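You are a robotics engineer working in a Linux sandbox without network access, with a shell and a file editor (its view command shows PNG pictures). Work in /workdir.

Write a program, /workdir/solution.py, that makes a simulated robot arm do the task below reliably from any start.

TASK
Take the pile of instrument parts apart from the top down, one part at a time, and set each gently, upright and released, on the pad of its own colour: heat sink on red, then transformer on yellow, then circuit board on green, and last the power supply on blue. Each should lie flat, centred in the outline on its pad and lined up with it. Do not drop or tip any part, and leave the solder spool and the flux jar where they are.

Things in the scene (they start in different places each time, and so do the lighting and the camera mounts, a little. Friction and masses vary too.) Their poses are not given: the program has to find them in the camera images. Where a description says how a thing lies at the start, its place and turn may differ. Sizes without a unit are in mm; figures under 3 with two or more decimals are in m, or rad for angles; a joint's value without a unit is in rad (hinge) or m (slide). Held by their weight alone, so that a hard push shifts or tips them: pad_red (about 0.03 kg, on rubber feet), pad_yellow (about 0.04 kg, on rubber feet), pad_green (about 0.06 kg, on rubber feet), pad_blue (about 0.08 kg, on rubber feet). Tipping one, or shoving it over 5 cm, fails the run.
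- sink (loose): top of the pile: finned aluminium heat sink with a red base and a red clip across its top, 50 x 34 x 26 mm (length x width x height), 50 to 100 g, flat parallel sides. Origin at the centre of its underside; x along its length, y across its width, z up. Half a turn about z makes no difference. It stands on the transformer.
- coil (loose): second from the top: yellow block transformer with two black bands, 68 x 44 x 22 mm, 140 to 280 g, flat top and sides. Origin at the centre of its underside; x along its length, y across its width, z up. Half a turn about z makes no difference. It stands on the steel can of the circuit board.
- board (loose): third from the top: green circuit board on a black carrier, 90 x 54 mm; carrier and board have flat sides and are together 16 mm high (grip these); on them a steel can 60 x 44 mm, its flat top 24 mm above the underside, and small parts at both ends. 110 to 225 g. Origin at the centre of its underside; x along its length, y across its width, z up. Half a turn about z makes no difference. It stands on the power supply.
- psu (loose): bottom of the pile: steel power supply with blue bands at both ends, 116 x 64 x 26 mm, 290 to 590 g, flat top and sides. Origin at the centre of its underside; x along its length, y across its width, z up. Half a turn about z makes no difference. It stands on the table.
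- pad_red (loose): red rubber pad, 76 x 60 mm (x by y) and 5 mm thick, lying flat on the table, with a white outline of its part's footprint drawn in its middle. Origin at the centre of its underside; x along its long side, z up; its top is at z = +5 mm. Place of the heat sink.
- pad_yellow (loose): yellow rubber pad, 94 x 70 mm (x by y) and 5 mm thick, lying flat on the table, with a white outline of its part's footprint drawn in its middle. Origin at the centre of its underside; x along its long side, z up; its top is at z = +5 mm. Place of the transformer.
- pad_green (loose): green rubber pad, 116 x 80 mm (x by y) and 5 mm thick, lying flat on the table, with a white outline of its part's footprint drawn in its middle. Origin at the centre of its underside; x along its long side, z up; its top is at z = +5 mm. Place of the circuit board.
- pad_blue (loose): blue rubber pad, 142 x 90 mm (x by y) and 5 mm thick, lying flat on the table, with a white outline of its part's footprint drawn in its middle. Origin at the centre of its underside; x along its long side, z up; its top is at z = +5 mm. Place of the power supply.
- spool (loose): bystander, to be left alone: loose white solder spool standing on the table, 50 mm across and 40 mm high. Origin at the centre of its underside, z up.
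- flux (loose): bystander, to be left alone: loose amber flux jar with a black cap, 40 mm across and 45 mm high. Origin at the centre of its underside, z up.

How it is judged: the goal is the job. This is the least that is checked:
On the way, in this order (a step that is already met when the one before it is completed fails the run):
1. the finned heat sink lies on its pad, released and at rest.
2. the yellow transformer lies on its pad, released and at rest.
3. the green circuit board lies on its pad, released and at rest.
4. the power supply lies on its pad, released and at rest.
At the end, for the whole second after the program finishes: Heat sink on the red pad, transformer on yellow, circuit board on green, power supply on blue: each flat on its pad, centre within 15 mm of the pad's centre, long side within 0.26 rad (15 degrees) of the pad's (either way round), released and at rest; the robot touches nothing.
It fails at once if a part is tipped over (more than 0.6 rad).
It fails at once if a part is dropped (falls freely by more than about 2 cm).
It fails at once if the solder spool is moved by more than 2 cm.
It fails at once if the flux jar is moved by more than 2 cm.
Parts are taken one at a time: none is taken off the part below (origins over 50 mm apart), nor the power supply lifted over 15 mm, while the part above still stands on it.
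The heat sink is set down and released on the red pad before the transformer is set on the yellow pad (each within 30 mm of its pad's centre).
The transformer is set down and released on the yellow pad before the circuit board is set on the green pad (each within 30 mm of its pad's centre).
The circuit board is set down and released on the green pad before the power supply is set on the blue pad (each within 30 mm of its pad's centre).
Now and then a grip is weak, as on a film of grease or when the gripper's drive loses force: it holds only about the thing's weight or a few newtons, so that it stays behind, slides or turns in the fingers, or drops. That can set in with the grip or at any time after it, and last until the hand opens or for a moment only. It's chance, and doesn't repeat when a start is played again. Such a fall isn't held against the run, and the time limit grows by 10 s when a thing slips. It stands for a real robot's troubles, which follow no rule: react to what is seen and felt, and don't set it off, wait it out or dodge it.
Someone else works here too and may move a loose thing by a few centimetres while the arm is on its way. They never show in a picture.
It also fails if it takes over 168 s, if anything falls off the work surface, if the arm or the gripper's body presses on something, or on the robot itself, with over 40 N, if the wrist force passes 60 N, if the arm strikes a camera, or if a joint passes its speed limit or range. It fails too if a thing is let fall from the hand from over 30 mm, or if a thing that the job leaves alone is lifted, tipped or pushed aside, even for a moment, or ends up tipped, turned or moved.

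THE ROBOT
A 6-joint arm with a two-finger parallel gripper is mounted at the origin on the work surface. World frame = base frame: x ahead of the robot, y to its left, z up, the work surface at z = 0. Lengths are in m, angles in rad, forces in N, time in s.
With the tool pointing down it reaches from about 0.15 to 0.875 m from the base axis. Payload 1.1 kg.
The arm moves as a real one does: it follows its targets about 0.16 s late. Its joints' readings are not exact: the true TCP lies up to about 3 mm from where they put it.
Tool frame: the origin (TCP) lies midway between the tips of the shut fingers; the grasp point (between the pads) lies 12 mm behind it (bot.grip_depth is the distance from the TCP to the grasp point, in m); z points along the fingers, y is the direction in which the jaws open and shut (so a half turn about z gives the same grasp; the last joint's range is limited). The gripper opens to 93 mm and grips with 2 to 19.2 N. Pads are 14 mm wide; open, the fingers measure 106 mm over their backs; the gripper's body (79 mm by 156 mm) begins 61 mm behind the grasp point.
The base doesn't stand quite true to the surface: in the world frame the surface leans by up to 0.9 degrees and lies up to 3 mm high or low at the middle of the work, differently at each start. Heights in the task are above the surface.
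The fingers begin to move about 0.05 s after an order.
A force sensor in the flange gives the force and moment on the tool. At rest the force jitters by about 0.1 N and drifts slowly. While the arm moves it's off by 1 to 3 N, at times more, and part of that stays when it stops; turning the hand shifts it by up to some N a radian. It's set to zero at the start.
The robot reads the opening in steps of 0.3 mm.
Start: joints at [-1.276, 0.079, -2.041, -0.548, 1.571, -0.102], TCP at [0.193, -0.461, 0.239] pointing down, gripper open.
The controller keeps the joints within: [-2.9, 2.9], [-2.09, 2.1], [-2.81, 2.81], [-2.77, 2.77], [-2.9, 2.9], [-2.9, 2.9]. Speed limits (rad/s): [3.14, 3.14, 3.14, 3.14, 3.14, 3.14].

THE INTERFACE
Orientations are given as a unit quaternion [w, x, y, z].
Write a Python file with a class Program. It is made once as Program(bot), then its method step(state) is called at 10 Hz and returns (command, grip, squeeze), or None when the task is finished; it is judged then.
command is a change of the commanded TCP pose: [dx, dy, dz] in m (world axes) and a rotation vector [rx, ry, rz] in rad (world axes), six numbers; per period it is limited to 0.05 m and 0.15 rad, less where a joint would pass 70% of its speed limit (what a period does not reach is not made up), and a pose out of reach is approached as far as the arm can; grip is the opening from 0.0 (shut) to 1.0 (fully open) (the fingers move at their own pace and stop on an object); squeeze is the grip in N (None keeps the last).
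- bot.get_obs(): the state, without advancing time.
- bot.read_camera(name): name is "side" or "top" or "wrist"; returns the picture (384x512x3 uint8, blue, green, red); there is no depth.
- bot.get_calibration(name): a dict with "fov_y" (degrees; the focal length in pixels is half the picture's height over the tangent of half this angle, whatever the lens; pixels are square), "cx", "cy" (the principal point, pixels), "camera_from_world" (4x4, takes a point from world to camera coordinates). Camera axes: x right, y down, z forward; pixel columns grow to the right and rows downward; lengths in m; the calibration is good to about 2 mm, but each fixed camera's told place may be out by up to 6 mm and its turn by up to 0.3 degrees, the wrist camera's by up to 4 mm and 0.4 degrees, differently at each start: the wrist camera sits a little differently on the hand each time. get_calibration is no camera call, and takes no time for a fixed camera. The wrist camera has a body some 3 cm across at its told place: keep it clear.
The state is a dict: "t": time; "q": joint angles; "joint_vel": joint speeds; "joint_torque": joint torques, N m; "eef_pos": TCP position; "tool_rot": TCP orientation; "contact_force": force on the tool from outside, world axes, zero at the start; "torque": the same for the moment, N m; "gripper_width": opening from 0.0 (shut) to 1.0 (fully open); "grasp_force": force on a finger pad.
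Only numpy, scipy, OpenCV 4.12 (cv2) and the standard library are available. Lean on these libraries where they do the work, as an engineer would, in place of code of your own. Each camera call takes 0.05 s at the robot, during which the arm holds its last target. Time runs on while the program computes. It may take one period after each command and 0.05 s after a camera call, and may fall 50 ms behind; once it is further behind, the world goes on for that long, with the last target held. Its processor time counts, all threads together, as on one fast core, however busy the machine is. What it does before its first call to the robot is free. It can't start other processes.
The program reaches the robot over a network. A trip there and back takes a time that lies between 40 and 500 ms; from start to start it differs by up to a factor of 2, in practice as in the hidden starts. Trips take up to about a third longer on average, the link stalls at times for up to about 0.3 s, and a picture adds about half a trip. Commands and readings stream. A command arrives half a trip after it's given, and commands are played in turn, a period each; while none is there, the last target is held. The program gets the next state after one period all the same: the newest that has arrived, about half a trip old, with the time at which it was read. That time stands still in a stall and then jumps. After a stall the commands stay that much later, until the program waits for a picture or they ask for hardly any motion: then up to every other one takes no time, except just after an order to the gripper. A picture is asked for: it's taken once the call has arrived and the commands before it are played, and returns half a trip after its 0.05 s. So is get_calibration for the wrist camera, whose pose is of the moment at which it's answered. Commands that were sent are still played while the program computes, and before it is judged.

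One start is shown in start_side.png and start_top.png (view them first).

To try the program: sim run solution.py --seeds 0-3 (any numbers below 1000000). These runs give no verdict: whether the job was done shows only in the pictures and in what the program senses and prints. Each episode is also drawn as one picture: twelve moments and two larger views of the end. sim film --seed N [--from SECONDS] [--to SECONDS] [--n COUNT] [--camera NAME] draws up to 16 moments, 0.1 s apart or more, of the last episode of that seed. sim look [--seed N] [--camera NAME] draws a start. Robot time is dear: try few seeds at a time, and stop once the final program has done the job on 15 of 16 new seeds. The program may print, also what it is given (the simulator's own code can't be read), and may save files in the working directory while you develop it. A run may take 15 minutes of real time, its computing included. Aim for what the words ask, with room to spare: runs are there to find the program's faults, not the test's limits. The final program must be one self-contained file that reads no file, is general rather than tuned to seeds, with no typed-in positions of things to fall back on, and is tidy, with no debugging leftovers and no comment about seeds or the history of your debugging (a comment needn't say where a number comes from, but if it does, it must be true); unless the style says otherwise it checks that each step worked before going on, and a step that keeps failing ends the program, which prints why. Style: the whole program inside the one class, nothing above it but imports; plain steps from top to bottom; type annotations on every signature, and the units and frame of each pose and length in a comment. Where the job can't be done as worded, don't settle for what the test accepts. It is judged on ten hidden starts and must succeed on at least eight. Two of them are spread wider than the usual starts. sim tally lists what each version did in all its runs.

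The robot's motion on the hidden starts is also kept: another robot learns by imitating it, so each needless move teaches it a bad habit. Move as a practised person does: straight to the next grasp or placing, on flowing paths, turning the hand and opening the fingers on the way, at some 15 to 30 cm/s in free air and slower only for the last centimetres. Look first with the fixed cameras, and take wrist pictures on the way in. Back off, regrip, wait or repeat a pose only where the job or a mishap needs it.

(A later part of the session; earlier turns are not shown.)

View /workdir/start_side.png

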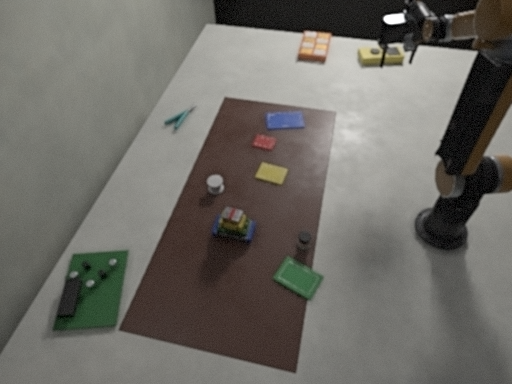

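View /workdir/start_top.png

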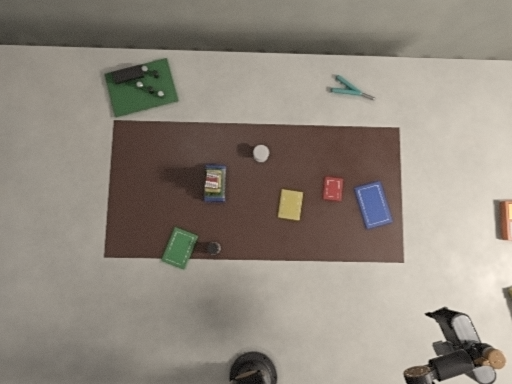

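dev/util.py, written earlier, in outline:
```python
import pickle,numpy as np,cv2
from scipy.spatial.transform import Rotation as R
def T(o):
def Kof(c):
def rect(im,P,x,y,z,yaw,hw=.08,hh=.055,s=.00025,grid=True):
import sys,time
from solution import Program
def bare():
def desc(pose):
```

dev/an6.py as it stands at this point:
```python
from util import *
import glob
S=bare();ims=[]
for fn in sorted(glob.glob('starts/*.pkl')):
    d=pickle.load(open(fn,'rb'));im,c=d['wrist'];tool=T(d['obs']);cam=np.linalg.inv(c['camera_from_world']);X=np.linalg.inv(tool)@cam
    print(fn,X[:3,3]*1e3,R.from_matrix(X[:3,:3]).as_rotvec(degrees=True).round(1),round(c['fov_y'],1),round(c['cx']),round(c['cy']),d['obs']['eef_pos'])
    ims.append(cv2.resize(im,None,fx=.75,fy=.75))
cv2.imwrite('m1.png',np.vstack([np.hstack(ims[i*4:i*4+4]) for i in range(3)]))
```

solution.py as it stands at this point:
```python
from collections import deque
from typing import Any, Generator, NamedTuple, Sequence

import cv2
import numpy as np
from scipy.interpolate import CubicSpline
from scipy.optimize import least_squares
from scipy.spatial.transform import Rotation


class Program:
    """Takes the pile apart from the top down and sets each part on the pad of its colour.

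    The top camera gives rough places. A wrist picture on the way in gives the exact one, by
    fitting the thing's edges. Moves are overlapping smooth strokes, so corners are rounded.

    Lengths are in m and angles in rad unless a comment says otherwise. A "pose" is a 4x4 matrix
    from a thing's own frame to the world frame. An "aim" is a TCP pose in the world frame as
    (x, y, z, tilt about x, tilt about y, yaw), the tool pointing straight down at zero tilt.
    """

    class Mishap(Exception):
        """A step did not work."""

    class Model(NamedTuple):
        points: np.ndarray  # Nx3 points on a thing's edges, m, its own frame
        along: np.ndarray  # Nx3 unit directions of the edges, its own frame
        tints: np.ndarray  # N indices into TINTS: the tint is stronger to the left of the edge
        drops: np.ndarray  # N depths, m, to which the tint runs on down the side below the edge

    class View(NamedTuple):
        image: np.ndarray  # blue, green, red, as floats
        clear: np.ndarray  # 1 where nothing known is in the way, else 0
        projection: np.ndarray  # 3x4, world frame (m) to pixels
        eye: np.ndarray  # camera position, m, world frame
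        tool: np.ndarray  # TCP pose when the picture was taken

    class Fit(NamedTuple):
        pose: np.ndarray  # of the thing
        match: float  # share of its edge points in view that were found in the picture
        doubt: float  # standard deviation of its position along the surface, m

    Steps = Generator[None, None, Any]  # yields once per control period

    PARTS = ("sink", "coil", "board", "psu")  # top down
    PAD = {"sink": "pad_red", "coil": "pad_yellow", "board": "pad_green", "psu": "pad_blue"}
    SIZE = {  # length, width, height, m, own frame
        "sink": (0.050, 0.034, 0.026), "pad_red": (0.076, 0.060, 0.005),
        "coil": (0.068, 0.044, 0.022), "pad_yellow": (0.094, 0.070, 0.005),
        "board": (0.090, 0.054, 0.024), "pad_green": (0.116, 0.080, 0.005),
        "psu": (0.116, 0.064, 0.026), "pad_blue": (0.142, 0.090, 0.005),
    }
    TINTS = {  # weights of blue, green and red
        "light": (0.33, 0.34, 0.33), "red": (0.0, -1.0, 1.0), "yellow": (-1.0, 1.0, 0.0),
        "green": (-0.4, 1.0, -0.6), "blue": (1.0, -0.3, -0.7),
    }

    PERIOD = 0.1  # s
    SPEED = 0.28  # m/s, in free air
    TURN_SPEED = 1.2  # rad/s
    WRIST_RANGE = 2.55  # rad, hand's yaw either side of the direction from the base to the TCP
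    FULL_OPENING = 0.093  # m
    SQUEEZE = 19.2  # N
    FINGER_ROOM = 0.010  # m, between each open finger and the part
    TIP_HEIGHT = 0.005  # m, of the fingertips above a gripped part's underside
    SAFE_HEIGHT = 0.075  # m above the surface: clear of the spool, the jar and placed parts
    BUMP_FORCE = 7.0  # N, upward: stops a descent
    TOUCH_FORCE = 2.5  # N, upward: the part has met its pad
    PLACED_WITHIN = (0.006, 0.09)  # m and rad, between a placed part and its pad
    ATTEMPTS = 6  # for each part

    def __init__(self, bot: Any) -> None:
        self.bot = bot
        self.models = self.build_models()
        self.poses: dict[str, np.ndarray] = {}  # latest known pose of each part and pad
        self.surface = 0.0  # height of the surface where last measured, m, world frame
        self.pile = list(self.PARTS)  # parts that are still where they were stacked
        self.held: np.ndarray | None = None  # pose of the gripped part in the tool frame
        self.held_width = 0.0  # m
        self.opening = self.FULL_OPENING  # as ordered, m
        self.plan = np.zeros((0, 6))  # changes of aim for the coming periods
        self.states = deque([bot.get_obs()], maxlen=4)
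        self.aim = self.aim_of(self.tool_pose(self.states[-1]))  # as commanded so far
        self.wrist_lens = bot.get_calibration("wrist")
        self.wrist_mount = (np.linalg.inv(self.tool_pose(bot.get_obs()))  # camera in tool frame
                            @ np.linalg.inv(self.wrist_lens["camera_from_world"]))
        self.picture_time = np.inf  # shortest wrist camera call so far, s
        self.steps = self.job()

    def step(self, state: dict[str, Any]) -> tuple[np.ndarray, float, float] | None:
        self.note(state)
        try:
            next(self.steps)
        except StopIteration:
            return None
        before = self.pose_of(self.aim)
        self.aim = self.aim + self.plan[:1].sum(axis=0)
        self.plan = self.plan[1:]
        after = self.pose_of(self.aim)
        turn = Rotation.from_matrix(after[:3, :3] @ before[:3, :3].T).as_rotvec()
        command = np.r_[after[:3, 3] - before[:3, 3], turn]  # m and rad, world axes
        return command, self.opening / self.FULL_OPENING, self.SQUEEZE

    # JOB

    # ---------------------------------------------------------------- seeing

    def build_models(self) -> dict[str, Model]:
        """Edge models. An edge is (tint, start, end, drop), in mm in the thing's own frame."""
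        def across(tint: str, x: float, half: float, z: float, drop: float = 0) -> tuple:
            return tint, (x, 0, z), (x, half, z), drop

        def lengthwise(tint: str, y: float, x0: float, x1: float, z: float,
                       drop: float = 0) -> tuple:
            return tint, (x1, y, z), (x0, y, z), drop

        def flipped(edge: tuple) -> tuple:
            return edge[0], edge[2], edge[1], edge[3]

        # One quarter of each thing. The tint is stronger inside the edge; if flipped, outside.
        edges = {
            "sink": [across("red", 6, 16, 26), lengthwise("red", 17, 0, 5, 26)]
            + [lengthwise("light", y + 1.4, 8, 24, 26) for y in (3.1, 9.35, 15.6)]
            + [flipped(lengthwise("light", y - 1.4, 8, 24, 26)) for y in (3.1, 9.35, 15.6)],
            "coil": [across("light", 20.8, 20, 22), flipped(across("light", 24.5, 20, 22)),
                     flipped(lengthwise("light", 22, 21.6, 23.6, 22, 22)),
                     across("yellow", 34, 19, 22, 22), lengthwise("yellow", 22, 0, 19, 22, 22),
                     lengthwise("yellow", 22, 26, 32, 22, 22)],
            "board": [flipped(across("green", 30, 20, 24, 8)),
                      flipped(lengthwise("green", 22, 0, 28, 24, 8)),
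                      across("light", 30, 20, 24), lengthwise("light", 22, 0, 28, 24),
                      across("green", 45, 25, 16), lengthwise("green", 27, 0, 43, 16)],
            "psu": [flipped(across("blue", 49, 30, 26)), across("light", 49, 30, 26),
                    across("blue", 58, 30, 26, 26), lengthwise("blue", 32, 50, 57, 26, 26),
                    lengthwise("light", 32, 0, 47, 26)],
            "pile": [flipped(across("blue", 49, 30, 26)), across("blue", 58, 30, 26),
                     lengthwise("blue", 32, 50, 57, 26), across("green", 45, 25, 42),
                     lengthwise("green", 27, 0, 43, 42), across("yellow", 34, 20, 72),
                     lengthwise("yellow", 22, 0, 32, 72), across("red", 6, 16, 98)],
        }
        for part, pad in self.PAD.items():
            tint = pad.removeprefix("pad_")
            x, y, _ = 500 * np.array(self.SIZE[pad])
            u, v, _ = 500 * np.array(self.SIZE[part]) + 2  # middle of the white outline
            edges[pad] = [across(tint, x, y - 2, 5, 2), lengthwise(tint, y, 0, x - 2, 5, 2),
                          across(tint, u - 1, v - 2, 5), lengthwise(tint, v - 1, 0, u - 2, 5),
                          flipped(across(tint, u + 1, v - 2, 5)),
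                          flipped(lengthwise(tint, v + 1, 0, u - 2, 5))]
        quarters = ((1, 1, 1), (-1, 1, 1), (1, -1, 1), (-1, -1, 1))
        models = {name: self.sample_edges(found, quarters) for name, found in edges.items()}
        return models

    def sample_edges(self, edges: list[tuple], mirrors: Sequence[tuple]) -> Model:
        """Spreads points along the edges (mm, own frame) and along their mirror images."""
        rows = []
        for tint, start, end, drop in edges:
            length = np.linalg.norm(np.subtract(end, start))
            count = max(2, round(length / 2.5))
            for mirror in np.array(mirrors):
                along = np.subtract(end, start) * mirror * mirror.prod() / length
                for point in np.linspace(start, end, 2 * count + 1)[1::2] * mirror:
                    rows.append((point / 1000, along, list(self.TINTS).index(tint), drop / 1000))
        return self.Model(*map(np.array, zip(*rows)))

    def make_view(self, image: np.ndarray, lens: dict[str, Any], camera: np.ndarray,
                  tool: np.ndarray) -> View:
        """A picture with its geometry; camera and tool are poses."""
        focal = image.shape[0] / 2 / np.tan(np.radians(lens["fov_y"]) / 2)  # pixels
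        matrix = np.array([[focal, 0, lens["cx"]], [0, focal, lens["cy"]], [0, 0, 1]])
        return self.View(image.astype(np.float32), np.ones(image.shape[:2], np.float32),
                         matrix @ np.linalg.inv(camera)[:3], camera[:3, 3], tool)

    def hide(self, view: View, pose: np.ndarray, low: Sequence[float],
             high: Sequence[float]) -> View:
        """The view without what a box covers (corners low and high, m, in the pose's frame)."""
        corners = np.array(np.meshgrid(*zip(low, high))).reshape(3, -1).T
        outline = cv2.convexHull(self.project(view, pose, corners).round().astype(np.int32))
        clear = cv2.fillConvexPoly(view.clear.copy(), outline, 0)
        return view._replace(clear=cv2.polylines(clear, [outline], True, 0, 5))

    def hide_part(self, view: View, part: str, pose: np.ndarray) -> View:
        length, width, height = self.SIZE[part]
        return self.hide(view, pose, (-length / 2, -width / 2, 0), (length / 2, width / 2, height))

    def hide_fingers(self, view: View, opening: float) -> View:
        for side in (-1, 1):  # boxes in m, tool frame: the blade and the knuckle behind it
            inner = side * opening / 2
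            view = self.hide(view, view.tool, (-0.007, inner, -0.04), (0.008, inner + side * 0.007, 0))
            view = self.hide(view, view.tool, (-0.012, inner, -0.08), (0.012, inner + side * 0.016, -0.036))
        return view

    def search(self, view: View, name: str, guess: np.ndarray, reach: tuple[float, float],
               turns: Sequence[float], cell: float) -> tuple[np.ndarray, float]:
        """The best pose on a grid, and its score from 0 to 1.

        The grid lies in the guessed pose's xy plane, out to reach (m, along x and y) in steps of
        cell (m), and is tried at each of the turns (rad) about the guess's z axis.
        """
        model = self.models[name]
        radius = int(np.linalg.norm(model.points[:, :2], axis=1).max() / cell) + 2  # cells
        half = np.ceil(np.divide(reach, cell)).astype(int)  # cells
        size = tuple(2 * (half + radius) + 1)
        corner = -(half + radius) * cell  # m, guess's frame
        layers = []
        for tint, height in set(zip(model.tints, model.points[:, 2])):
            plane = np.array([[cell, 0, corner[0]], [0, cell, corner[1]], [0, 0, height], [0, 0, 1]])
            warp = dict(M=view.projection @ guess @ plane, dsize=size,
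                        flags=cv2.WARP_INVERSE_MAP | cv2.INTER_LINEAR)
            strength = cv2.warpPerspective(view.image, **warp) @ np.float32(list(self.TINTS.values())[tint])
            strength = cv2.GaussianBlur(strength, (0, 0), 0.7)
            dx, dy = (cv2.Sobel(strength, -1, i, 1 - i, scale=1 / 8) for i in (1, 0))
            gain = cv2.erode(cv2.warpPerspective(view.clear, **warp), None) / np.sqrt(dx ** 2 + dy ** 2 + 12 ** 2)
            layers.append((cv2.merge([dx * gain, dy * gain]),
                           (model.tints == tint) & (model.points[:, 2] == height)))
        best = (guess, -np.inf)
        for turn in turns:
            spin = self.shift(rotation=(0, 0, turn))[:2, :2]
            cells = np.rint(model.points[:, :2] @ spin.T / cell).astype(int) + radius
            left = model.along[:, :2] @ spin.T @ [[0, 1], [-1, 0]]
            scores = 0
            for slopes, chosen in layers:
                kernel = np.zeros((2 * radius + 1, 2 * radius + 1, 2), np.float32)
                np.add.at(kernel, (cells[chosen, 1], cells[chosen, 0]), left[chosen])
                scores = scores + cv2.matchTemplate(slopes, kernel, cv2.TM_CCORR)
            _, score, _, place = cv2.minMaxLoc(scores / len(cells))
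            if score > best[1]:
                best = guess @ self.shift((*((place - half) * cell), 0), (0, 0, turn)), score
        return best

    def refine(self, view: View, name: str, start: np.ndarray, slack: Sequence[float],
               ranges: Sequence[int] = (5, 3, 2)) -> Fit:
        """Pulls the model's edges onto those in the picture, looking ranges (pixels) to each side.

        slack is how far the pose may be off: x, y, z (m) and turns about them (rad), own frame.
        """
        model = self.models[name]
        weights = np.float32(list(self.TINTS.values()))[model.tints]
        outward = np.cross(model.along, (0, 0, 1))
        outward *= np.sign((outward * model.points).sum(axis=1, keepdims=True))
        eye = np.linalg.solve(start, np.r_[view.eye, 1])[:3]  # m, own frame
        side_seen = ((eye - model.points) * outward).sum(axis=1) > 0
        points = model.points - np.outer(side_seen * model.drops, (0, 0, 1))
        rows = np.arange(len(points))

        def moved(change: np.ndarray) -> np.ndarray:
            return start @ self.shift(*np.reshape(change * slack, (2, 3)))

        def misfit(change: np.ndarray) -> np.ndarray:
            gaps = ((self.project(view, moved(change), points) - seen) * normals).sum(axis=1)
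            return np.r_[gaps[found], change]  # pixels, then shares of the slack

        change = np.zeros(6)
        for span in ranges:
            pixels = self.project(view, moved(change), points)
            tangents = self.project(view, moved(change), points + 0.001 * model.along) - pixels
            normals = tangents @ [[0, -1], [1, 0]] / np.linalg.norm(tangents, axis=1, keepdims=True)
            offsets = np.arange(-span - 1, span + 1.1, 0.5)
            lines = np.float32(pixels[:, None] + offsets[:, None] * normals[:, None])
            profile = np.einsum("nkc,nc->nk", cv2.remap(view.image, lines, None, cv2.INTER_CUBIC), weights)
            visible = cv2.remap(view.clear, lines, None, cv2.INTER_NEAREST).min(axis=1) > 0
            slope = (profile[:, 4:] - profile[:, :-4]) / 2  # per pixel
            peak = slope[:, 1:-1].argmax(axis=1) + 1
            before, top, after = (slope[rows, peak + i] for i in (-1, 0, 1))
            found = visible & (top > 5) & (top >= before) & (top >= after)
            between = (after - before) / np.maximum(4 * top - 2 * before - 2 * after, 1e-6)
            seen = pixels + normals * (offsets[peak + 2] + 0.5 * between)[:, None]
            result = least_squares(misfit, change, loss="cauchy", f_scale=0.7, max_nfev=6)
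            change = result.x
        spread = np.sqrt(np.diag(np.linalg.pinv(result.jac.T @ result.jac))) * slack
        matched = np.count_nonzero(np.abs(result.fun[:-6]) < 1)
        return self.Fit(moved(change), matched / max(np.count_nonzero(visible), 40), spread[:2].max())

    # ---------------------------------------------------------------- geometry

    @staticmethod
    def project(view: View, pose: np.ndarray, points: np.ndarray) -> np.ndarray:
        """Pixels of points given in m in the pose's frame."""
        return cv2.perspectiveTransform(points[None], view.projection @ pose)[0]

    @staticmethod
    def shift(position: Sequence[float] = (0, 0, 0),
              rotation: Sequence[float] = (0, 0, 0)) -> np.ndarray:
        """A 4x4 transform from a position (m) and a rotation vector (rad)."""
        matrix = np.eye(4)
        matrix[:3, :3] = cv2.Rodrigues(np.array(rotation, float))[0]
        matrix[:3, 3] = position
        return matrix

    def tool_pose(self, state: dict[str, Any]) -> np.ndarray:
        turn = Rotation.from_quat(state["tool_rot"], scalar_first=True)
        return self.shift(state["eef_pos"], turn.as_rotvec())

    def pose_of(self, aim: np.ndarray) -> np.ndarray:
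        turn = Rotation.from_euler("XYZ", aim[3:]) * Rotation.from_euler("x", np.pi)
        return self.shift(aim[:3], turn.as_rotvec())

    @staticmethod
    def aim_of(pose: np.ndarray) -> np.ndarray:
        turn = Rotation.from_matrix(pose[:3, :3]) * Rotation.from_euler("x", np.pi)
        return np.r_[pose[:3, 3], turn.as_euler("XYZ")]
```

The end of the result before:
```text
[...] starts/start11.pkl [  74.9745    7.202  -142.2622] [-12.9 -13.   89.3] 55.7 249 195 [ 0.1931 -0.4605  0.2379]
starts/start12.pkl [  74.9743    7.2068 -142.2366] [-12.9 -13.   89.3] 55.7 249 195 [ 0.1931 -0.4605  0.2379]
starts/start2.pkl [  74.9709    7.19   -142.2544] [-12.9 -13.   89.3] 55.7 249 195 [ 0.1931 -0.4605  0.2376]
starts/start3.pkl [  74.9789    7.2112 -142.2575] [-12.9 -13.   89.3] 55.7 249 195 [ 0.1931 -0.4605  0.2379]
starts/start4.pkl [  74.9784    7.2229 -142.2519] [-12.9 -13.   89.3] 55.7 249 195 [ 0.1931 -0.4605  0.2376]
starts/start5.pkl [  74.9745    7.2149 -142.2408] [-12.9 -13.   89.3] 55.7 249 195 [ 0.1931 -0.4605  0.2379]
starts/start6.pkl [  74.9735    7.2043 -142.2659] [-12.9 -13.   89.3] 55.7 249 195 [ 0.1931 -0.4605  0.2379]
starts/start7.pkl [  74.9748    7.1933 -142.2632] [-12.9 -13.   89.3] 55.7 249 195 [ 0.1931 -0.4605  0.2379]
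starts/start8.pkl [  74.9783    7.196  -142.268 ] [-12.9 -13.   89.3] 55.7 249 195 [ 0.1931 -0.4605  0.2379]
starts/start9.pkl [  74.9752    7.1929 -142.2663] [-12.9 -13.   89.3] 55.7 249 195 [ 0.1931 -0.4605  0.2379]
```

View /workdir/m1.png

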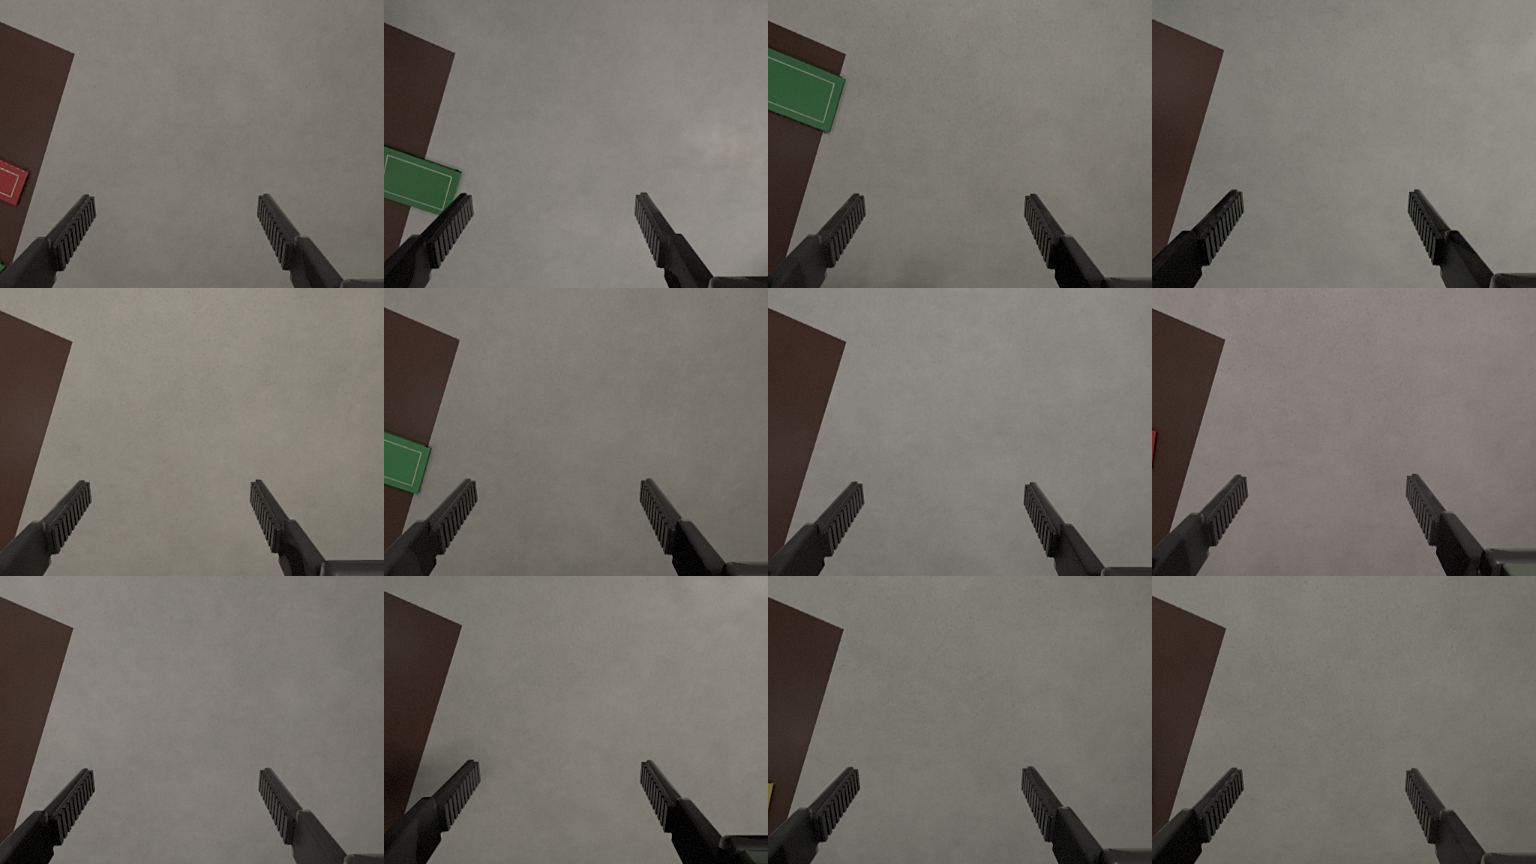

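```bash
cd /workdir; cat > dev/an6.py <<'E'
from util import *
import glob
S=bare();ims=[];out=[]
E=[("light",(5.5,46.5,0),(-5.5,46.5,0),0),("light",(7,51,0),(7,47.5,0),0),("light",(7,53.5,34),(7,52.8,3),0),("light",(-7,46.5,3),(-7,46.5,33),0)]
S.models['f']=S.sample_edges(E,((1,1,1),(1,-1,1)))
for fn in sorted(glob.glob('starts/*.pkl')):
    d=pickle.load(open(fn,'rb'));im,c=d['wrist'];tool=T(d['obs']);cam=np.linalg.inv(c['camera_from_world'])
    v=S.make_view(im,c,cam,tool);g=tool@S.shift(rotation=(np.pi,0,0))
    f=S.refine(v,'f',g,(.004,.004,.004,0,0,.005),(12,6,3,2))
    e=np.linalg.inv(g)@f.pose;out.append(e[:3,3]*1e3);print(fn,desc(e),f.match,f.doubt*1e3)
    im=draw(S,v,'f',f.pose,k=6);u=S.project(v,f.pose,np.array([[0,.05,.015],[0,-.05,.015]])).astype(int)*6
    ims+= [im[y-270:y+270,x-240:x+240] for x,y in u]
print(np.mean(out,0),np.std(out,0))
cv2.imwrite('m1.png',np.vstack([np.hstack(ims[i*4:i*4+4]) for i in range(2)]))
E
python3 dev/an6.py
```

View /workdir/m1.png

```text
starts/start0.pkl    -1.1    -0.9    3.1 yaw    0.4 tilt  0.0  0.0 0.8666666666666667 0.16265477789562838
starts/start1.pkl    -0.4     2.9    2.6 yaw    0.1 tilt  0.0  0.0 0.9 0.13742946854327429
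starts/start10.pkl    -2.2    -0.9    0.2 yaw   -0.1 tilt  0.0  0.0 0.95 0.14291884253769582
starts/start11.pkl     2.5     0.5    4.4 yaw    0.0 tilt  0.0  0.0 0.9 0.13755175063817823
starts/start12.pkl    -1.3     2.7    0.0 yaw    0.3 tilt  0.0  0.0 0.9166666666666666 0.1607233022126877
starts/start2.pkl     1.2     0.2    3.3 yaw    0.2 tilt  0.0  0.0 0.8833333333333333 0.1477500434327092
starts/start3.pkl    -1.8    -0.3    1.3 yaw   -0.1 tilt  0.0  0.0 0.9166666666666666 0.14247343663761225
starts/start4.pkl     1.7     0.3   -1.4 yaw    0.3 tilt  0.0  0.0 0.9 0.14206267345958384
starts/start5.pkl     0.9    -1.1    4.8 yaw    0.3 tilt  0.0  0.0 0.8166666666666667 0.147952567833018
starts/start6.pkl     3.7    -0.5    0.0 yaw   -0.0 tilt  0.0  0.0 0.9 0.15702836708135964
starts/start7.pkl     0.8     1.4    2.6 yaw    0.2 tilt  0.0  0.0 0.8666666666666667 0.14020233181941427
starts/start8.pkl     0.0     1.5    2.6 yaw   -0.1 tilt  0.0  0.0 0.8833333333333333 0.14713398711995118
starts/start9.pkl     1.1    -1.4    2.7 yaw   -0.0 tilt  0.0 -0.0 0.9666666666666667 0.12474252504693714
[0.3855 0.3367 2.0219] [1.6602 1.3531 1.7871]
```

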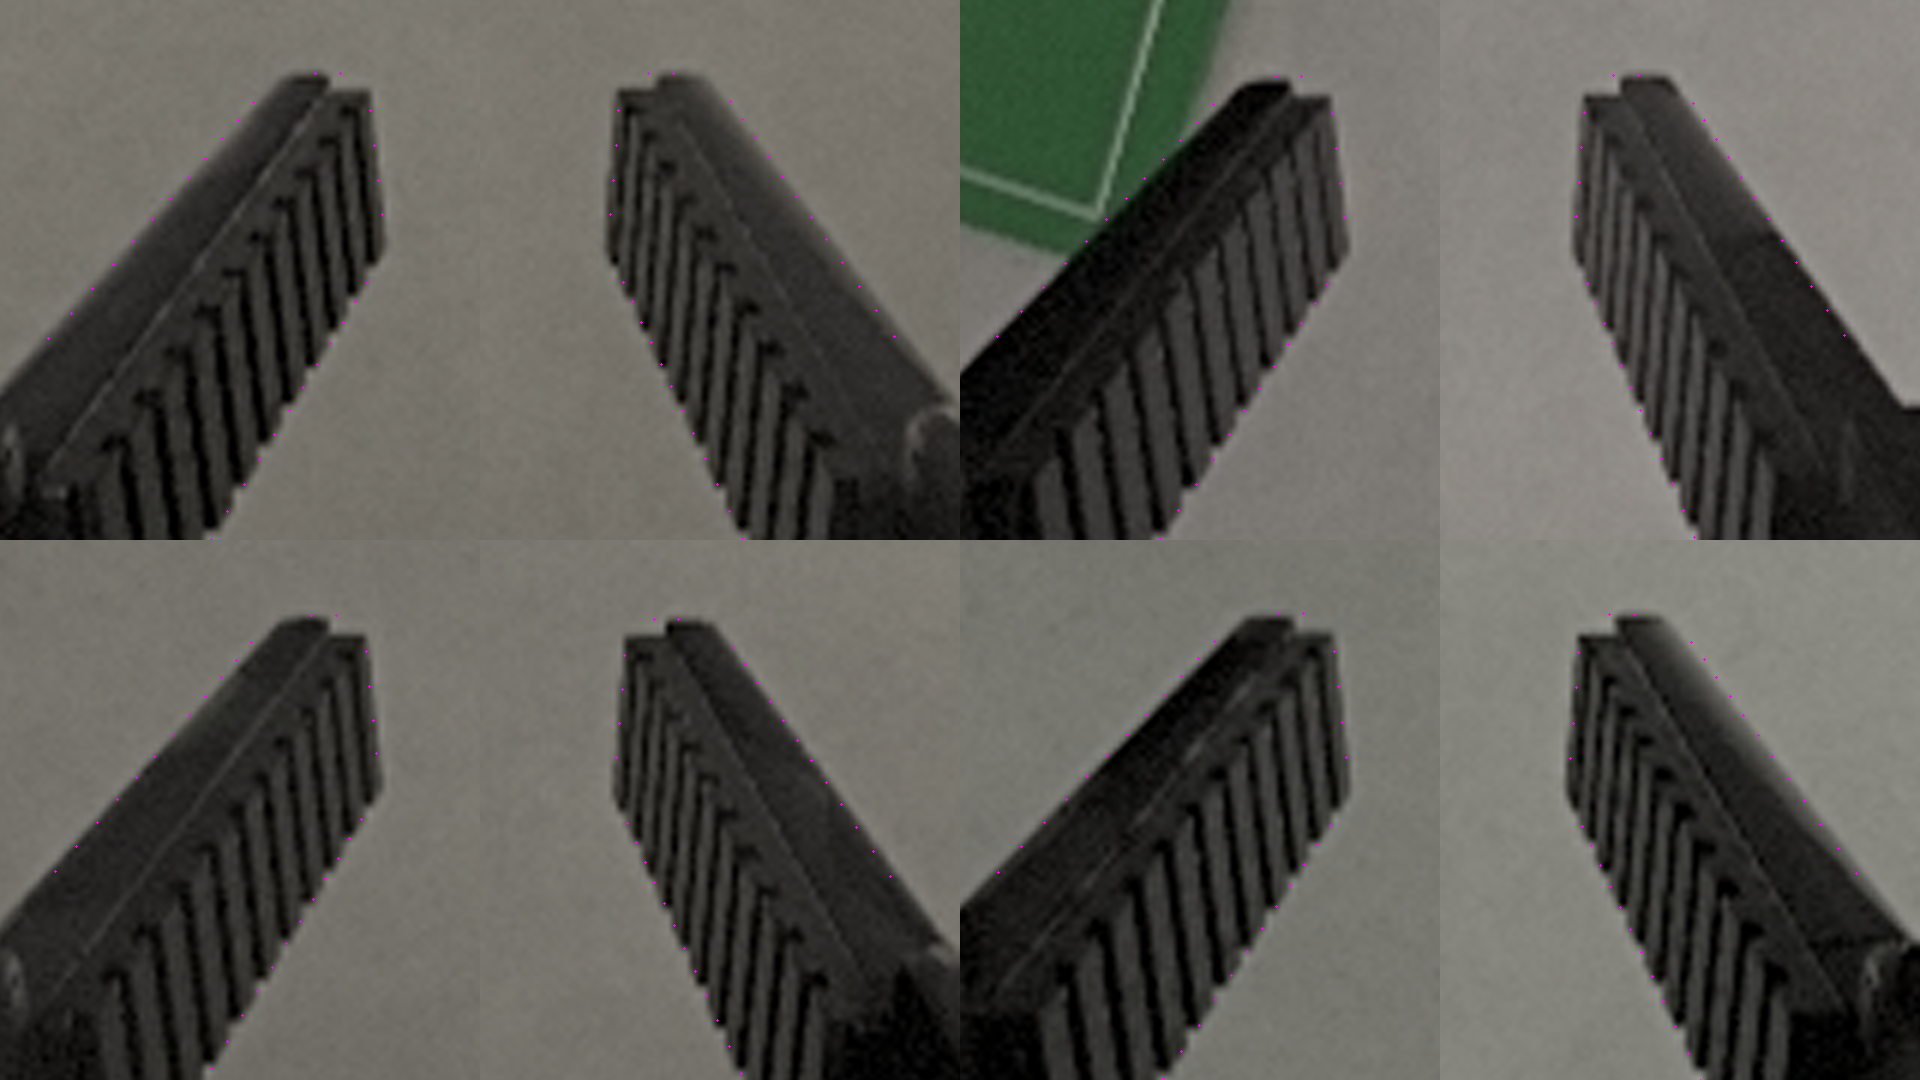

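```bash
cd /workdir; cat > dev/job.txt <<'E'
    # ---------------------------------------------------------------- the job

    def job(self) -> Steps:
        try:
            self.survey()
            self.calibrate_wrist()
            for part in self.PARTS:
                yield from self.move_part(part)
        except self.Mishap as mishap:
            print(f"Stopping: {mishap}")
        else:
            print("All four parts lie on their pads.")
        yield from self.follow()

    def survey(self) -> None:
        """Finds the pile and the pads in the top camera, anywhere in reach ahead of the robot."""
        lens = self.bot.get_calibration("top")
        view = self.make_view(self.bot.read_camera("top"), lens,
                              np.linalg.inv(lens["camera_from_world"]), np.eye(4))
        middle, reach = self.shift((0.46, 0, 0)), (0.34, 0.68)  # of the area searched, m
        for name in ("pile", *self.PAD.values()):
            rough, score = self.search(view, name, middle, reach, np.radians(range(0, 180, 15)), 0.005)
            if score < 0.2:
                raise self.Mishap(f"the top camera does not show the {name}")
            self.poses[name], _ = self.search(view, name, rough, (0.01, 0.01),
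                                              np.radians(range(-10, 11, 2)), 0.002)
        self.restack(self.poses.pop("pile"))

    def calibrate_wrist(self) -> None:
        """Corrects the wrist camera's told mount by where it sees the open fingers."""
        view = self.wrist_view()
        told = view.tool @ self.shift(rotation=(np.pi, 0, 0))
        fit = self.refine(view, "fingers", told, (0.004, 0.004, 0.004, 0, 0, 0.005), (12, 6, 3, 2))
        if fit.match < 0.6:
            print("The fingers are not clear in the wrist picture; keeping the told mount.")
            return
        self.wrist_mount = (np.linalg.inv(view.tool) @ told @ np.linalg.inv(fit.pose)
                            @ view.tool @ self.wrist_mount)

    def move_part(self, part: str) -> Steps:
        """Brings a part to its pad, going on from wherever it is after a mishap."""
        for attempt in range(self.ATTEMPTS):
            try:
                if self.held is None:
                    view = yield from self.approach_part(part, attempt > 0)
                    if attempt > 0 and self.lies_on_pad(view, part):
                        self.rise()
                        return
                    yield from self.grasp(part)
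                yield from self.approach_pad(part)
                yield from self.set_down(part)
                yield from self.release(part)
                return
            except self.Mishap as mishap:
                print(f"{part}, attempt {attempt + 1}: {mishap}")
                self.halt()
                self.rise()
        raise self.Mishap(f"the {part} is not on its pad after {self.ATTEMPTS} attempts")

    def approach_part(self, part: str, astray: bool) -> Steps:
        """Goes over the part and locates it; returns the picture. Astray, it may lie any way round."""
        self.opening = min(self.SIZE[part][1] + 2 * self.FINGER_ROOM, self.FULL_OPENING)
        if astray:
            self.opening = self.FULL_OPENING
        for higher, reach in ((0.04, 0.10), (0.14, 0.20)) if astray else ((0, 0.055), (0.08, 0.13)):
            hover = self.level_aim(self.poses[part])
            hover[2] = max(self.poses[part][2, 3] + self.SIZE[part][2] + 0.045, self.clear_height()) + higher
            view = yield from self.travel_and_look(hover)
            pose = self.locate_part(view, part, reach, astray or higher > 0)
            if pose is not None:
                self.poses[part] = pose
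                if not astray:
                    below = sum(self.SIZE[name][2] for name in self.pile[1:])  # m
                    self.pile.remove(part)
                    self.restack(pose @ self.shift((0, 0, -below)))
                return view
        raise self.Mishap("the wrist camera does not show it")

    def grasp(self, part: str) -> Steps:
        """Closes across the middle of the part and starts to lift it."""
        width = self.SIZE[part][1]  # m
        self.opening = min(width + 2 * self.FINGER_ROOM, self.FULL_OPENING)
        grip = self.shift((0, 0, self.TIP_HEIGHT), (np.pi, 0, 0))  # TCP in the part's frame
        yield from self.go_down(self.nearest_turn(self.aim_of(self.poses[part] @ grip)))
        if (yield from self.feel(self.BUMP_FORCE, linger=2)):
            raise self.Mishap("the fingers met something on the way down")
        self.opening = 0.0
        for _ in range(10):
            yield
            if self.states[-1]["grasp_force"] > 0.6 * self.SQUEEZE:
                break
        state = self.states[-1]
        if state["grasp_force"] < 0.6 * self.SQUEEZE or abs(self.gap() - width) > 0.003:
            self.opening = min(width + 2 * self.FINGER_ROOM, self.FULL_OPENING)
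            yield from self.follow(linger=3)
            raise self.Mishap(f"no firm grip ({state['grasp_force']:.1f} N)")
        self.held, self.held_part = np.linalg.inv(grip), part
        self.aim[:3] = state["eef_pos"]

    def approach_pad(self, part: str) -> Steps:
        """Carries the part over its pad, then locates the part in the hand and the pad past it."""
        pad = self.PAD[part]
        for back, higher, reach in ((0.005, 0, 0.055), (0.07, 0.05, 0.11)):  # m
            hover = self.level_aim(self.poses[pad])
            hover[:2] -= back * self.pose_of(hover)[:2, 0]
            hover[2] = self.clear_height() + self.held[2, 3] + higher
            view = yield from self.travel_and_look(hover)
            self.held = self.locate_held(view, part)
            pose = self.locate_pad(self.hide_part(view, part, view.tool @ self.held), pad, reach)
            if pose is not None:
                self.poses[pad] = pose
                return
        raise self.Mishap(f"the wrist camera does not show {pad}")

    def set_down(self, part: str) -> Steps:
        """Lowers the part onto the middle of its pad until the pad is felt."""
        pad = self.PAD[part]
        place = self.poses[pad] @ self.shift((0, 0, self.SIZE[pad][2]))
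        if place[:3, 0] @ self.pose_of(self.aim)[:3, 0] < 0:
            place = place @ self.shift(rotation=(0, 0, np.pi))
        goal = self.aim_of(place @ np.linalg.inv(self.held))
        goal[5] = self.aim[5] + self.wrap(goal[5] - self.aim[5])
        yield from self.go_down(goal + (0, 0, 0.001, 0, 0, 0))
        self.plan = np.vstack([self.plan, np.tile((0, 0, -0.0007, 0, 0, 0), (14, 1))])
        if not (yield from self.feel(self.BUMP_FORCE, linger=3, touch_height=goal[2] + 0.004)):
            raise self.Mishap("the pad was not felt")
        early = self.states[-1]["eef_pos"][2] - goal[2]  # m
        if early > self.SIZE[part][2] - self.TIP_HEIGHT:
            raise self.Mishap("it met something above the pad")
        self.poses[part] = place

    def release(self, part: str) -> Steps:
        """Lets go, and checks the part against its pad while the hand rises."""
        self.held = None
        self.opening = self.SIZE[part][1] + 2 * self.FINGER_ROOM
        for _ in range(8):
            yield
            if self.gap() > self.SIZE[part][1] + 0.003:
                break
        view = self.wrist_view()
        self.rise()
        yield
        pose = self.locate(view, part, [self.poses[part]], 0.015, (0,), self.LEVEL_SLACK)
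        if pose is None:
            raise self.Mishap("it is not where it was set down")
        self.poses[part] = pose
        yield
        if not self.lies_on_pad(view, part):
            raise self.Mishap("it does not lie in the outline on its pad")

    def lies_on_pad(self, view: View, part: str) -> bool:
        """Whether the part, as just located, lies flat, centred and lined up on its pad."""
        pad = self.PAD[part]
        if np.linalg.norm((self.poses[part] - self.poses[pad])[:2, 3]) > 0.03:
            return False
        pose = self.locate_pad(self.hide_part(view, part, self.poses[part]), pad, 0.02)
        if pose is not None:
            self.poses[pad] = pose
        on_pad = np.linalg.solve(self.poses[pad], self.poses[part])  # pad's frame
        return (np.linalg.norm(on_pad[:2, 3]) < self.PLACED_WITHIN[0]
                and abs(on_pad[1, 0]) < self.PLACED_WITHIN[1] and on_pad[2, 2] > np.cos(0.1))

    def restack(self, foot: np.ndarray) -> None:
        """Expects the rest of the pile to stand on the given pose on the surface."""
        self.surface = foot[2, 3]
        for part in reversed(self.pile):
            self.poses[part] = foot
            foot = foot @ self.shift((0, 0, self.SIZE[part][2]))

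    # ---------------------------------------------------------------- moving

    def stroke(self, change: np.ndarray, delay: int = 0, push: float = 0.6) -> int:
        """Adds a smooth change of aim to the plan, delay periods from now; returns when it ends.

        push is the mean acceleration while it speeds up and slows down, m/s^2.
        """
        length = max(np.linalg.norm(change[:3]),  # m, a turn counted by the time that it takes
                     np.linalg.norm(change[3:]) * self.SPEED / self.TURN_SPEED, 0.002)
        ramp = min(self.SPEED / push, np.sqrt(length / push))  # s
        count = int(np.ceil((length / (push * ramp) + ramp) / self.PERIOD))
        times = (np.arange(count) + 0.5) * self.PERIOD
        shares = np.sin(np.pi / 2 * np.minimum(np.minimum(times, times[::-1]) / ramp, 1)) ** 2
        end = delay + count
        self.plan = np.pad(self.plan, ((0, max(end - len(self.plan), 0)), (0, 0)))
        self.plan[delay:end] += np.outer(shares / shares.sum(), change)
        return end

    def planned(self) -> np.ndarray:
        """The aim at the end of the plan."""
        return self.aim + self.plan.sum(axis=0)

    def periods_until_above(self, height: float) -> int:
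        """When the plan first has the TCP at or above a height (m, world frame)."""
        heights = self.aim[2] + np.r_[0, self.plan[:, 2].cumsum()]
        return int(np.argmax(heights >= min(height, heights.max())))

    def clear_height(self) -> float:
        """The height (m, world frame) at which fingertips or a carried part clear everything."""
        tops = [self.poses[part][2, 3] + self.SIZE[part][2] for part in self.pile]
        return max([self.surface + self.SAFE_HEIGHT, *np.add(tops, 0.02)])

    def rise(self, height: float = 0.0) -> None:
        """Plans a move straight up to the clear height, or to height (m, world frame) if higher."""
        climb = max(height, self.clear_height()) - self.planned()[2]  # m
        if climb > 0.001:
            self.stroke(np.array([0, 0, climb, 0, 0, 0]))

    def halt(self) -> None:
        """Drops the plan, braking sideways motion over two periods."""
        self.plan = np.outer((0.6, 0.25), self.plan[:1].sum(axis=0) * (1, 1, 0, 1, 1, 1))

    def travel_and_look(self, hover: np.ndarray) -> Steps:
        """Rises, crosses to the aim and dips there; returns a wrist picture taken in the dip."""
        self.rise(hover[2])
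        change = hover - self.planned()
        hanging = 0 if self.held is None else self.held[2, 3]  # m, part's underside below the TCP
        start = self.periods_until_above(self.clear_height() + hanging - 0.04)
        if change[2] < -0.03:
            arrival = self.stroke(change, start)
        else:
            arrival = self.stroke(change * (1, 1, 0, 1, 1, 1), start)
            self.stroke(change * (0, 0, 1, 0, 0, 0), max(arrival - 6, 0), push=0.2)
        self.stroke(np.array([0, 0, -0.022, 0, 0, 0]), max(arrival - 3, 0), push=0.15)
        yield from self.follow(periods=arrival + 1)
        view = self.wrist_view()
        yield from self.follow(periods=1)
        return view

    def go_down(self, goal: np.ndarray) -> Steps:
        """Plans the descent to the aim; a large sideways correction comes first."""
        change = goal - self.planned()
        lined_up = self.stroke(change * (1, 1, 0, 1, 1, 1), push=0.4)
        if np.linalg.norm(change[:2]) > 0.012 or np.linalg.norm(change[3:]) > 0.2:
            yield from self.follow(periods=max(lined_up - 3, 0))
        self.stroke(change * (0, 0, 1, 0, 0, 0), push=0.3)

    def follow(self, periods: int | None = None, linger: int = 0) -> Steps:
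        """Plays the plan, for some periods or to its end, watching that a held part stays held."""
        for _ in range((len(self.plan) if periods is None else periods) + linger):
            yield
            if self.held is not None and abs(self.gap() - self.SIZE[self.held_part][1]) > 0.004:
                self.poses[self.held_part] = self.tool_pose(self.states[-2]) @ self.held
                self.held = None
                raise self.Mishap("it slipped out of the fingers")

    def feel(self, limit: float, linger: int, touch_height: float = -np.inf) -> Steps:
        """Plays a descent; returns True, and stops pressing, once the hand is pushed up.

        The push must pass limit (N), or TOUCH_FORCE with the TCP below touch_height (m, world frame).
        """
        forces = deque((state["contact_force"][2] for state in self.states), maxlen=9)  # N
        for _ in range(len(self.plan) + linger):
            yield from self.follow(periods=1)
            height, force = self.states[-1]["eef_pos"][2], self.states[-1]["contact_force"][2]
            if force - np.median(forces) > (self.TOUCH_FORCE if height < touch_height else limit):
                self.plan = np.array([[0, 0, max(height - self.aim[2], 0), 0, 0, 0]])
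                return True
            forces.append(force)
        return False

    def level_aim(self, pose: np.ndarray) -> np.ndarray:
        """The aim that points straight down at a pose's origin, the jaws across its length."""
        return self.nearest_turn(np.r_[pose[:3, 3], 0, 0, np.arctan2(pose[1, 0], pose[0, 0])])

    def nearest_turn(self, aim: np.ndarray) -> np.ndarray:
        """The aim turned by the half turns that need the least turning within the wrist's range."""
        yaws = aim[5] + np.pi * np.arange(-2, 3)
        yaws = yaws[np.abs(yaws - np.arctan2(aim[1], aim[0])) < self.WRIST_RANGE]
        return np.r_[aim[:5], yaws[np.argmin(np.abs(yaws - self.aim[5]))]]

    def note(self, state: dict[str, Any]) -> None:
        if state["t"] > self.states[-1]["t"]:
            self.states.append(state)

    def gap(self) -> float:
        """The measured opening of the fingers, m."""
        return self.states[-1]["gripper_width"] * self.FULL_OPENING

    # ---------------------------------------------------------------- locating

    def wrist_view(self) -> View:
        """A wrist picture, with the hand's pose interpolated to the moment when it was taken."""
        for _ in range(3):
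            before = self.states[-1]
            image = self.bot.read_camera("wrist")
            self.note(self.bot.get_obs())
            after = self.states[-1]
            took = after["t"] - before["t"]  # s
            self.picture_time = min(self.picture_time, took)
            moved = np.linalg.norm(after["eef_pos"] - before["eef_pos"])  # m
            if took < self.picture_time + 0.08 or moved < 0.003:  # else the link stalled: when is unknown
                break
        moment = after["t"] - 0.05 - (self.picture_time - 0.05) / 3  # s: half a trip before its return
        aims = np.unwrap([self.aim_of(self.tool_pose(state)) for state in self.states], axis=0)
        tool = self.pose_of(PchipInterpolator([state["t"] for state in self.states], aims)(moment))
        view = self.make_view(image, self.wrist_lens, tool @ self.wrist_mount, tool)
        return view

    def locate_part(self, view: View, part: str, reach: float, astray: bool) -> np.ndarray | None:
        """The pose of a part within reach (m) of where it is expected."""
        guess = self.poses[part]
        if not astray:
            return self.locate(view, part, [guess], reach, self.NEAR_TURNS, self.LEVEL_SLACK)
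        heights = [self.surface] + [  # m, world frame: what it may have landed on
            self.poses[other][2, 3] + self.SIZE[other][2] for other in self.PARTS
            if other != part and np.linalg.norm((self.poses[other] - guess)[:2, 3]) < reach + 0.05]
        guesses = [self.shift((*guess[:2, 3], height)) for height in heights]
        pose = self.locate(view, part, guesses, reach, self.ALL_TURNS, self.TILTED_SLACK)
        if pose is not None and np.arccos(pose[2, 2]) * self.SIZE[part][0] / 2 < 0.004:
            level = self.shift(pose[:3, 3], (0, 0, np.arctan2(pose[1, 0], pose[0, 0])))
            pose = self.refine(view, part, level, self.LEVEL_SLACK).pose
        return pose

    def locate_held(self, view: View, part: str) -> np.ndarray:
        """The held part's pose in the tool frame: it may have slid or swung between the pads."""
        upright = view.tool @ self.shift((self.held[0, 3], 0, self.held[2, 3]), (np.pi, 0, 0))
        slack = (0.01, 0.0005, 0.02, 0, 0.2, 0)
        pose = self.locate(view, part, [upright], 0.006, (0,), slack)
        if pose is None:
            guesses = [upright @ self.shift((0, 0, -slid), (0, swung, 0))
                       for slid in (0, 0.012) for swung in (-0.45, -0.22, 0, 0.22, 0.45)]
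            pose = self.locate(view, part, guesses, 0.02, (0,), slack)
        if pose is None:
            return self.held
        swung = np.linalg.solve(upright, pose)[0, 2]  # rad
        if abs(swung) * self.SIZE[part][0] / 2 < 0.004:
            upright[:3, 3] = pose[:3, 3]
            pose = self.refine(view, part, upright, (0.01, 0.0005, 0.02, 0, 0, 0)).pose
        return np.linalg.solve(view.tool, pose)

    def locate_pad(self, view: View, pad: str, reach: float) -> np.ndarray | None:
        """The pose of a pad within reach (m) of where it is expected."""
        turns = self.NEAR_TURNS if reach < 0.1 else self.ALL_TURNS
        return self.locate(view, pad, [self.poses[pad]], reach, turns, self.LEVEL_SLACK)

    def locate(self, view: View, name: str, guesses: list[np.ndarray], reach: float,
               turns: Sequence[float], slack: Sequence[float]) -> np.ndarray | None:
        """The pose that fits a wrist picture best near any of the guessed poses, if it fits well."""
        view = self.hide_fingers(view, self.gap())
        cell = 0.0015 if name == "sink" else 0.002  # m, finer than the fins
        starts = [self.search(view, name, guess, (reach, reach), turns, cell)[0] for guess in guesses]
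        fit = max((self.refine(view, name, start, slack) for start in starts), key=lambda f: f.match)
        return fit.pose if fit.match > self.MIN_MATCH and fit.doubt < 0.0015 else None
E
python3 - <<'E'
s=open('solution.py').read()
s=s.replace("    # JOB\n",open('dev/job.txt').read())
s=s.replace("import CubicSpline","import PchipInterpolator")
s=s.replace("        self.held_width = 0.0  # m\n",'        self.held_part = ""\n')
s=s.replace("""    ATTEMPTS = 6  # for each part
""","""    ATTEMPTS = 6  # for each part
    NEAR_TURNS = np.radians(range(-18, 19, 6))
    ALL_TURNS = np.radians(range(0, 180, 6))
    LEVEL_SLACK = (0.01, 0.01, 0.02, 0, 0, 0.1)  # m and rad, see refine
    TILTED_SLACK = (0.01, 0.01, 0.02, 0.2, 0.2, 0.1)
    MIN_MATCH = 0.42
""")
s=s.replace("""        return models

""","""        # One open finger's silhouette, in the tool frame turned over so that z points up.
        finger = [("light", (5.8, 46.5, 1.8), (-5.2, 46.5, 1.8), 0),
                  ("light", (7.3, 52, 1.8), (7.3, 49.5, 1.8), 0),
                  ("light", (7.3, 53.5, 35.8), (7.3, 52.8, 4.8), 0),
                  ("light", (-6.7, 46.5, 4.8), (-6.7, 46.5, 34.8), 0)]
        return models | {"fingers": self.sample_edges(finger, ((1, 1, 1), (1, -1, 1)))}

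""")
s=s.replace("""            + [flipped(lengthwise("light", y - 1.4, 8, 24, 26)) for y in (3.1, 9.35, 15.6)],
""","""            + [flipped(lengthwise("light", y - 1.4, 8, 24, 26)) for y in (3.1, 9.35, 15.6)]
            + [("light", (25, y - 1, 26), (25, y + 1, 26), 0) for y in (3.1, 9.35, 15.6)],
""")
open('solution.py','w').write(s)
E
cat > dev/top.py <<'E'
from util import *
import glob
S=bare();ims=[]
lens=pickle.load(open('starts/start0.pkl','rb'))['top'][1]
for i in range(48):
    im=cv2.imread(f'looks/top{i}.png');v=S.make_view(im,lens,np.linalg.inv(lens['camera_from_world']),np.eye(4));o=None;row=[];t=time.process_time()
    for name in ('pile',*S.PAD.values()):
        r,sc=S.search(v,name,S.shift((.46,0,0)),(.34,.68),np.radians(range(0,180,15)),.005)
        p,s2=S.search(v,name,r,(.01,.01),np.radians(range(-10,11,2)),.002)
        t0=time.process_time()
        v2=S.hide(v,p,(-.08,-.06,0),(.08,.06,.1 if name=='pile' else .005));_,s3=S.search(v2,name,S.shift((.46,0,0)),(.34,.68),np.radians(range(0,180,15)),.005)
        o=draw(S,v,name,p,o,2);row.append('%.2f/%.2f'%(sc,s3));t+=time.process_time()-t0
    print(i,*row,'%.2fs'%(time.process_time()-t));ims.append(cv2.resize(o[200:600,160:880],None,fx=.55,fy=.55,interpolation=cv2.INTER_AREA))
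cv2.imwrite('m1.png',np.vstack([np.hstack(ims[i*5:i*5+5]) for i in range(9)]))
E
python3 dev/top.py
```

```text
0 0.34/0.23 0.31/0.11 0.25/0.15 0.23/0.09 0.28/0.11 0.46s
1 0.40/0.28 0.29/0.10 0.28/0.18 0.24/0.13 0.30/0.08 0.47s
2 0.32/0.23 0.25/0.11 0.25/0.13 0.20/0.07 0.27/0.07 0.47s
3 0.34/0.23 0.29/0.12 0.23/0.17 0.25/0.07 0.28/0.07 0.46s
4 0.26/0.23 0.29/0.11 0.25/0.14 0.22/0.07 0.29/0.10 0.48s
5 0.37/0.23 0.26/0.12 0.24/0.13 0.22/0.08 0.24/0.09 0.46s
6 0.32/0.19 0.27/0.08 0.21/0.13 0.21/0.06 0.24/0.07 0.47s
7 0.33/0.22 0.29/0.10 0.27/0.15 0.24/0.10 0.29/0.09 0.47s
8 0.33/0.22 0.27/0.10 0.25/0.14 0.23/0.09 0.26/0.08 0.47s
9 0.34/0.22 0.27/0.10 0.24/0.15 0.22/0.07 0.26/0.10 0.47s
10 0.35/0.27 0.24/0.09 0.25/0.13 0.19/0.10 0.28/0.08 0.46s
11 0.43/0.29 0.26/0.11 0.27/0.17 0.24/0.11 0.29/0.09 0.47s
12 0.35/0.26 0.29/0.09 0.28/0.17 0.23/0.13 0.28/0.10 0.46s
13 0.29/0.21 0.29/0.10 0.24/0.14 0.22/0.08 0.25/0.06 0.47s
14 0.34/0.23 0.28/0.12 0.26/0.15 0.23/0.08 0.28/0.11 0.45s
15 0.39/0.26 0.27/0.08 0.25/0.16 0.22/0.10 0.29/0.10 0.46s
16 0.40/0.27 0.27/0.11 0.25/0.14 0.22/0.10 0.27/0.09 0.47s
17 0.31/0.20 0.28/0.09 0.22/0.14 0.22/0.07 0.28/0.07 0.47s
18 0.42/0.24 0.26/0.11 0.24/0.14 0.23/0.09 0.33/0.09 0.47s
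19 0.32/0.18 0.23/0.10 0.22/0.13 0.21/0.05 0.30/0.06 0.46s
20 0.33/0.21 0.24/0.08 0.23/0.12 0.22/0.07 0.28/0.09 0.45s
21 0.29/0.17 0.20/0.11 0.21/0.11 0.19/0.05 0.26/0.06 0.45s
22 0.36/0.22 0.27/0.10 0.24/0.13 0.22/0.08 0.29/0.11 0.48s
23 0.32/0.22 0.26/0.11 0.25/0.15 0.21/0.08 0.29/0.10 0.49s
24 0.30/0.22 0.25/0.11 0.26/0.14 0.23/0.09 0.26/0.07 0.48s
25 0.38/0.22 0.28/0.12 0.23/0.12 0.20/0.06 0.25/0.08 0.47s
26 0.32/0.27 0.28/0.11 0.26/0.13 0.21/0.11 0.27/0.06 0.44s
27 0.28/0.25 0.29/0.12 0.25/0.14 0.21/0.10 0.27/0.09 0.46s
28 0.36/0.21 0.30/0.12 0.24/0.13 0.21/0.06 0.27/0.08 0.47s
29 0.36/0.24 0.29/0.10 0.26/0.13 0.21/0.10 0.29/0.09 0.45s
30 0.40/0.22 0.29/0.12 0.23/0.13 0.19/0.08 0.27/0.09 0.45s
31 0.25/0.20 0.29/0.11 0.22/0.12 0.19/0.06 0.29/0.08 0.44s
32 0.32/0.24 0.29/0.11 0.28/0.14 0.23/0.07 0.26/0.09 0.43s
33 0.32/0.22 0.27/0.11 0.26/0.13 0.22/0.11 0.31/0.09 0.44s
34 0.33/0.19 0.27/0.10 0.21/0.12 0.19/0.06 0.28/0.07 0.42s
35 0.34/0.21 0.24/0.09 0.23/0.13 0.19/0.08 0.27/0.08 0.42s
36 0.28/0.24 0.27/0.10 0.24/0.13 0.20/0.09 0.26/0.08 0.42s
37 0.34/0.25 0.31/0.10 0.25/0.12 0.21/0.11 0.26/0.08 0.41s
38 0.25/0.23 0.26/0.09 0.27/0.11 0.19/0.10 0.30/0.08 0.42s
39 0.33/0.20 0.27/0.12 0.25/0.14 0.19/0.07 0.28/0.07 0.43s
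40 0.32/0.23 0.28/0.09 0.24/0.14 0.19/0.09 0.25/0.07 0.43s
41 0.34/0.19 0.23/0.11 0.22/0.15 0.19/0.07 0.30/0.10 0.42s
42 0.31/0.22 0.29/0.11 0.24/0.14 0.20/0.06 0.27/0.10 0.46s
43 0.33/0.21 0.28/0.09 0.24/0.12 0.21/0.09 0.28/0.08 0.47s
44 0.34/0.24 0.27/0.12 0.24/0.16 0.21/0.09 0.28/0.09 0.47s
45 0.34/0.21 0.27/0.12 0.26/0.14 0.24/0.09 0.29/0.08 0.48s
46 0.34/0.24 0.26/0.10 0.25/0.12 0.18/0.09 0.28/0.08 0.47s
47 0.37/0.21 0.26/0.13 0.26/0.15 0.24/0.08 0.29/0.10 0.48s
```

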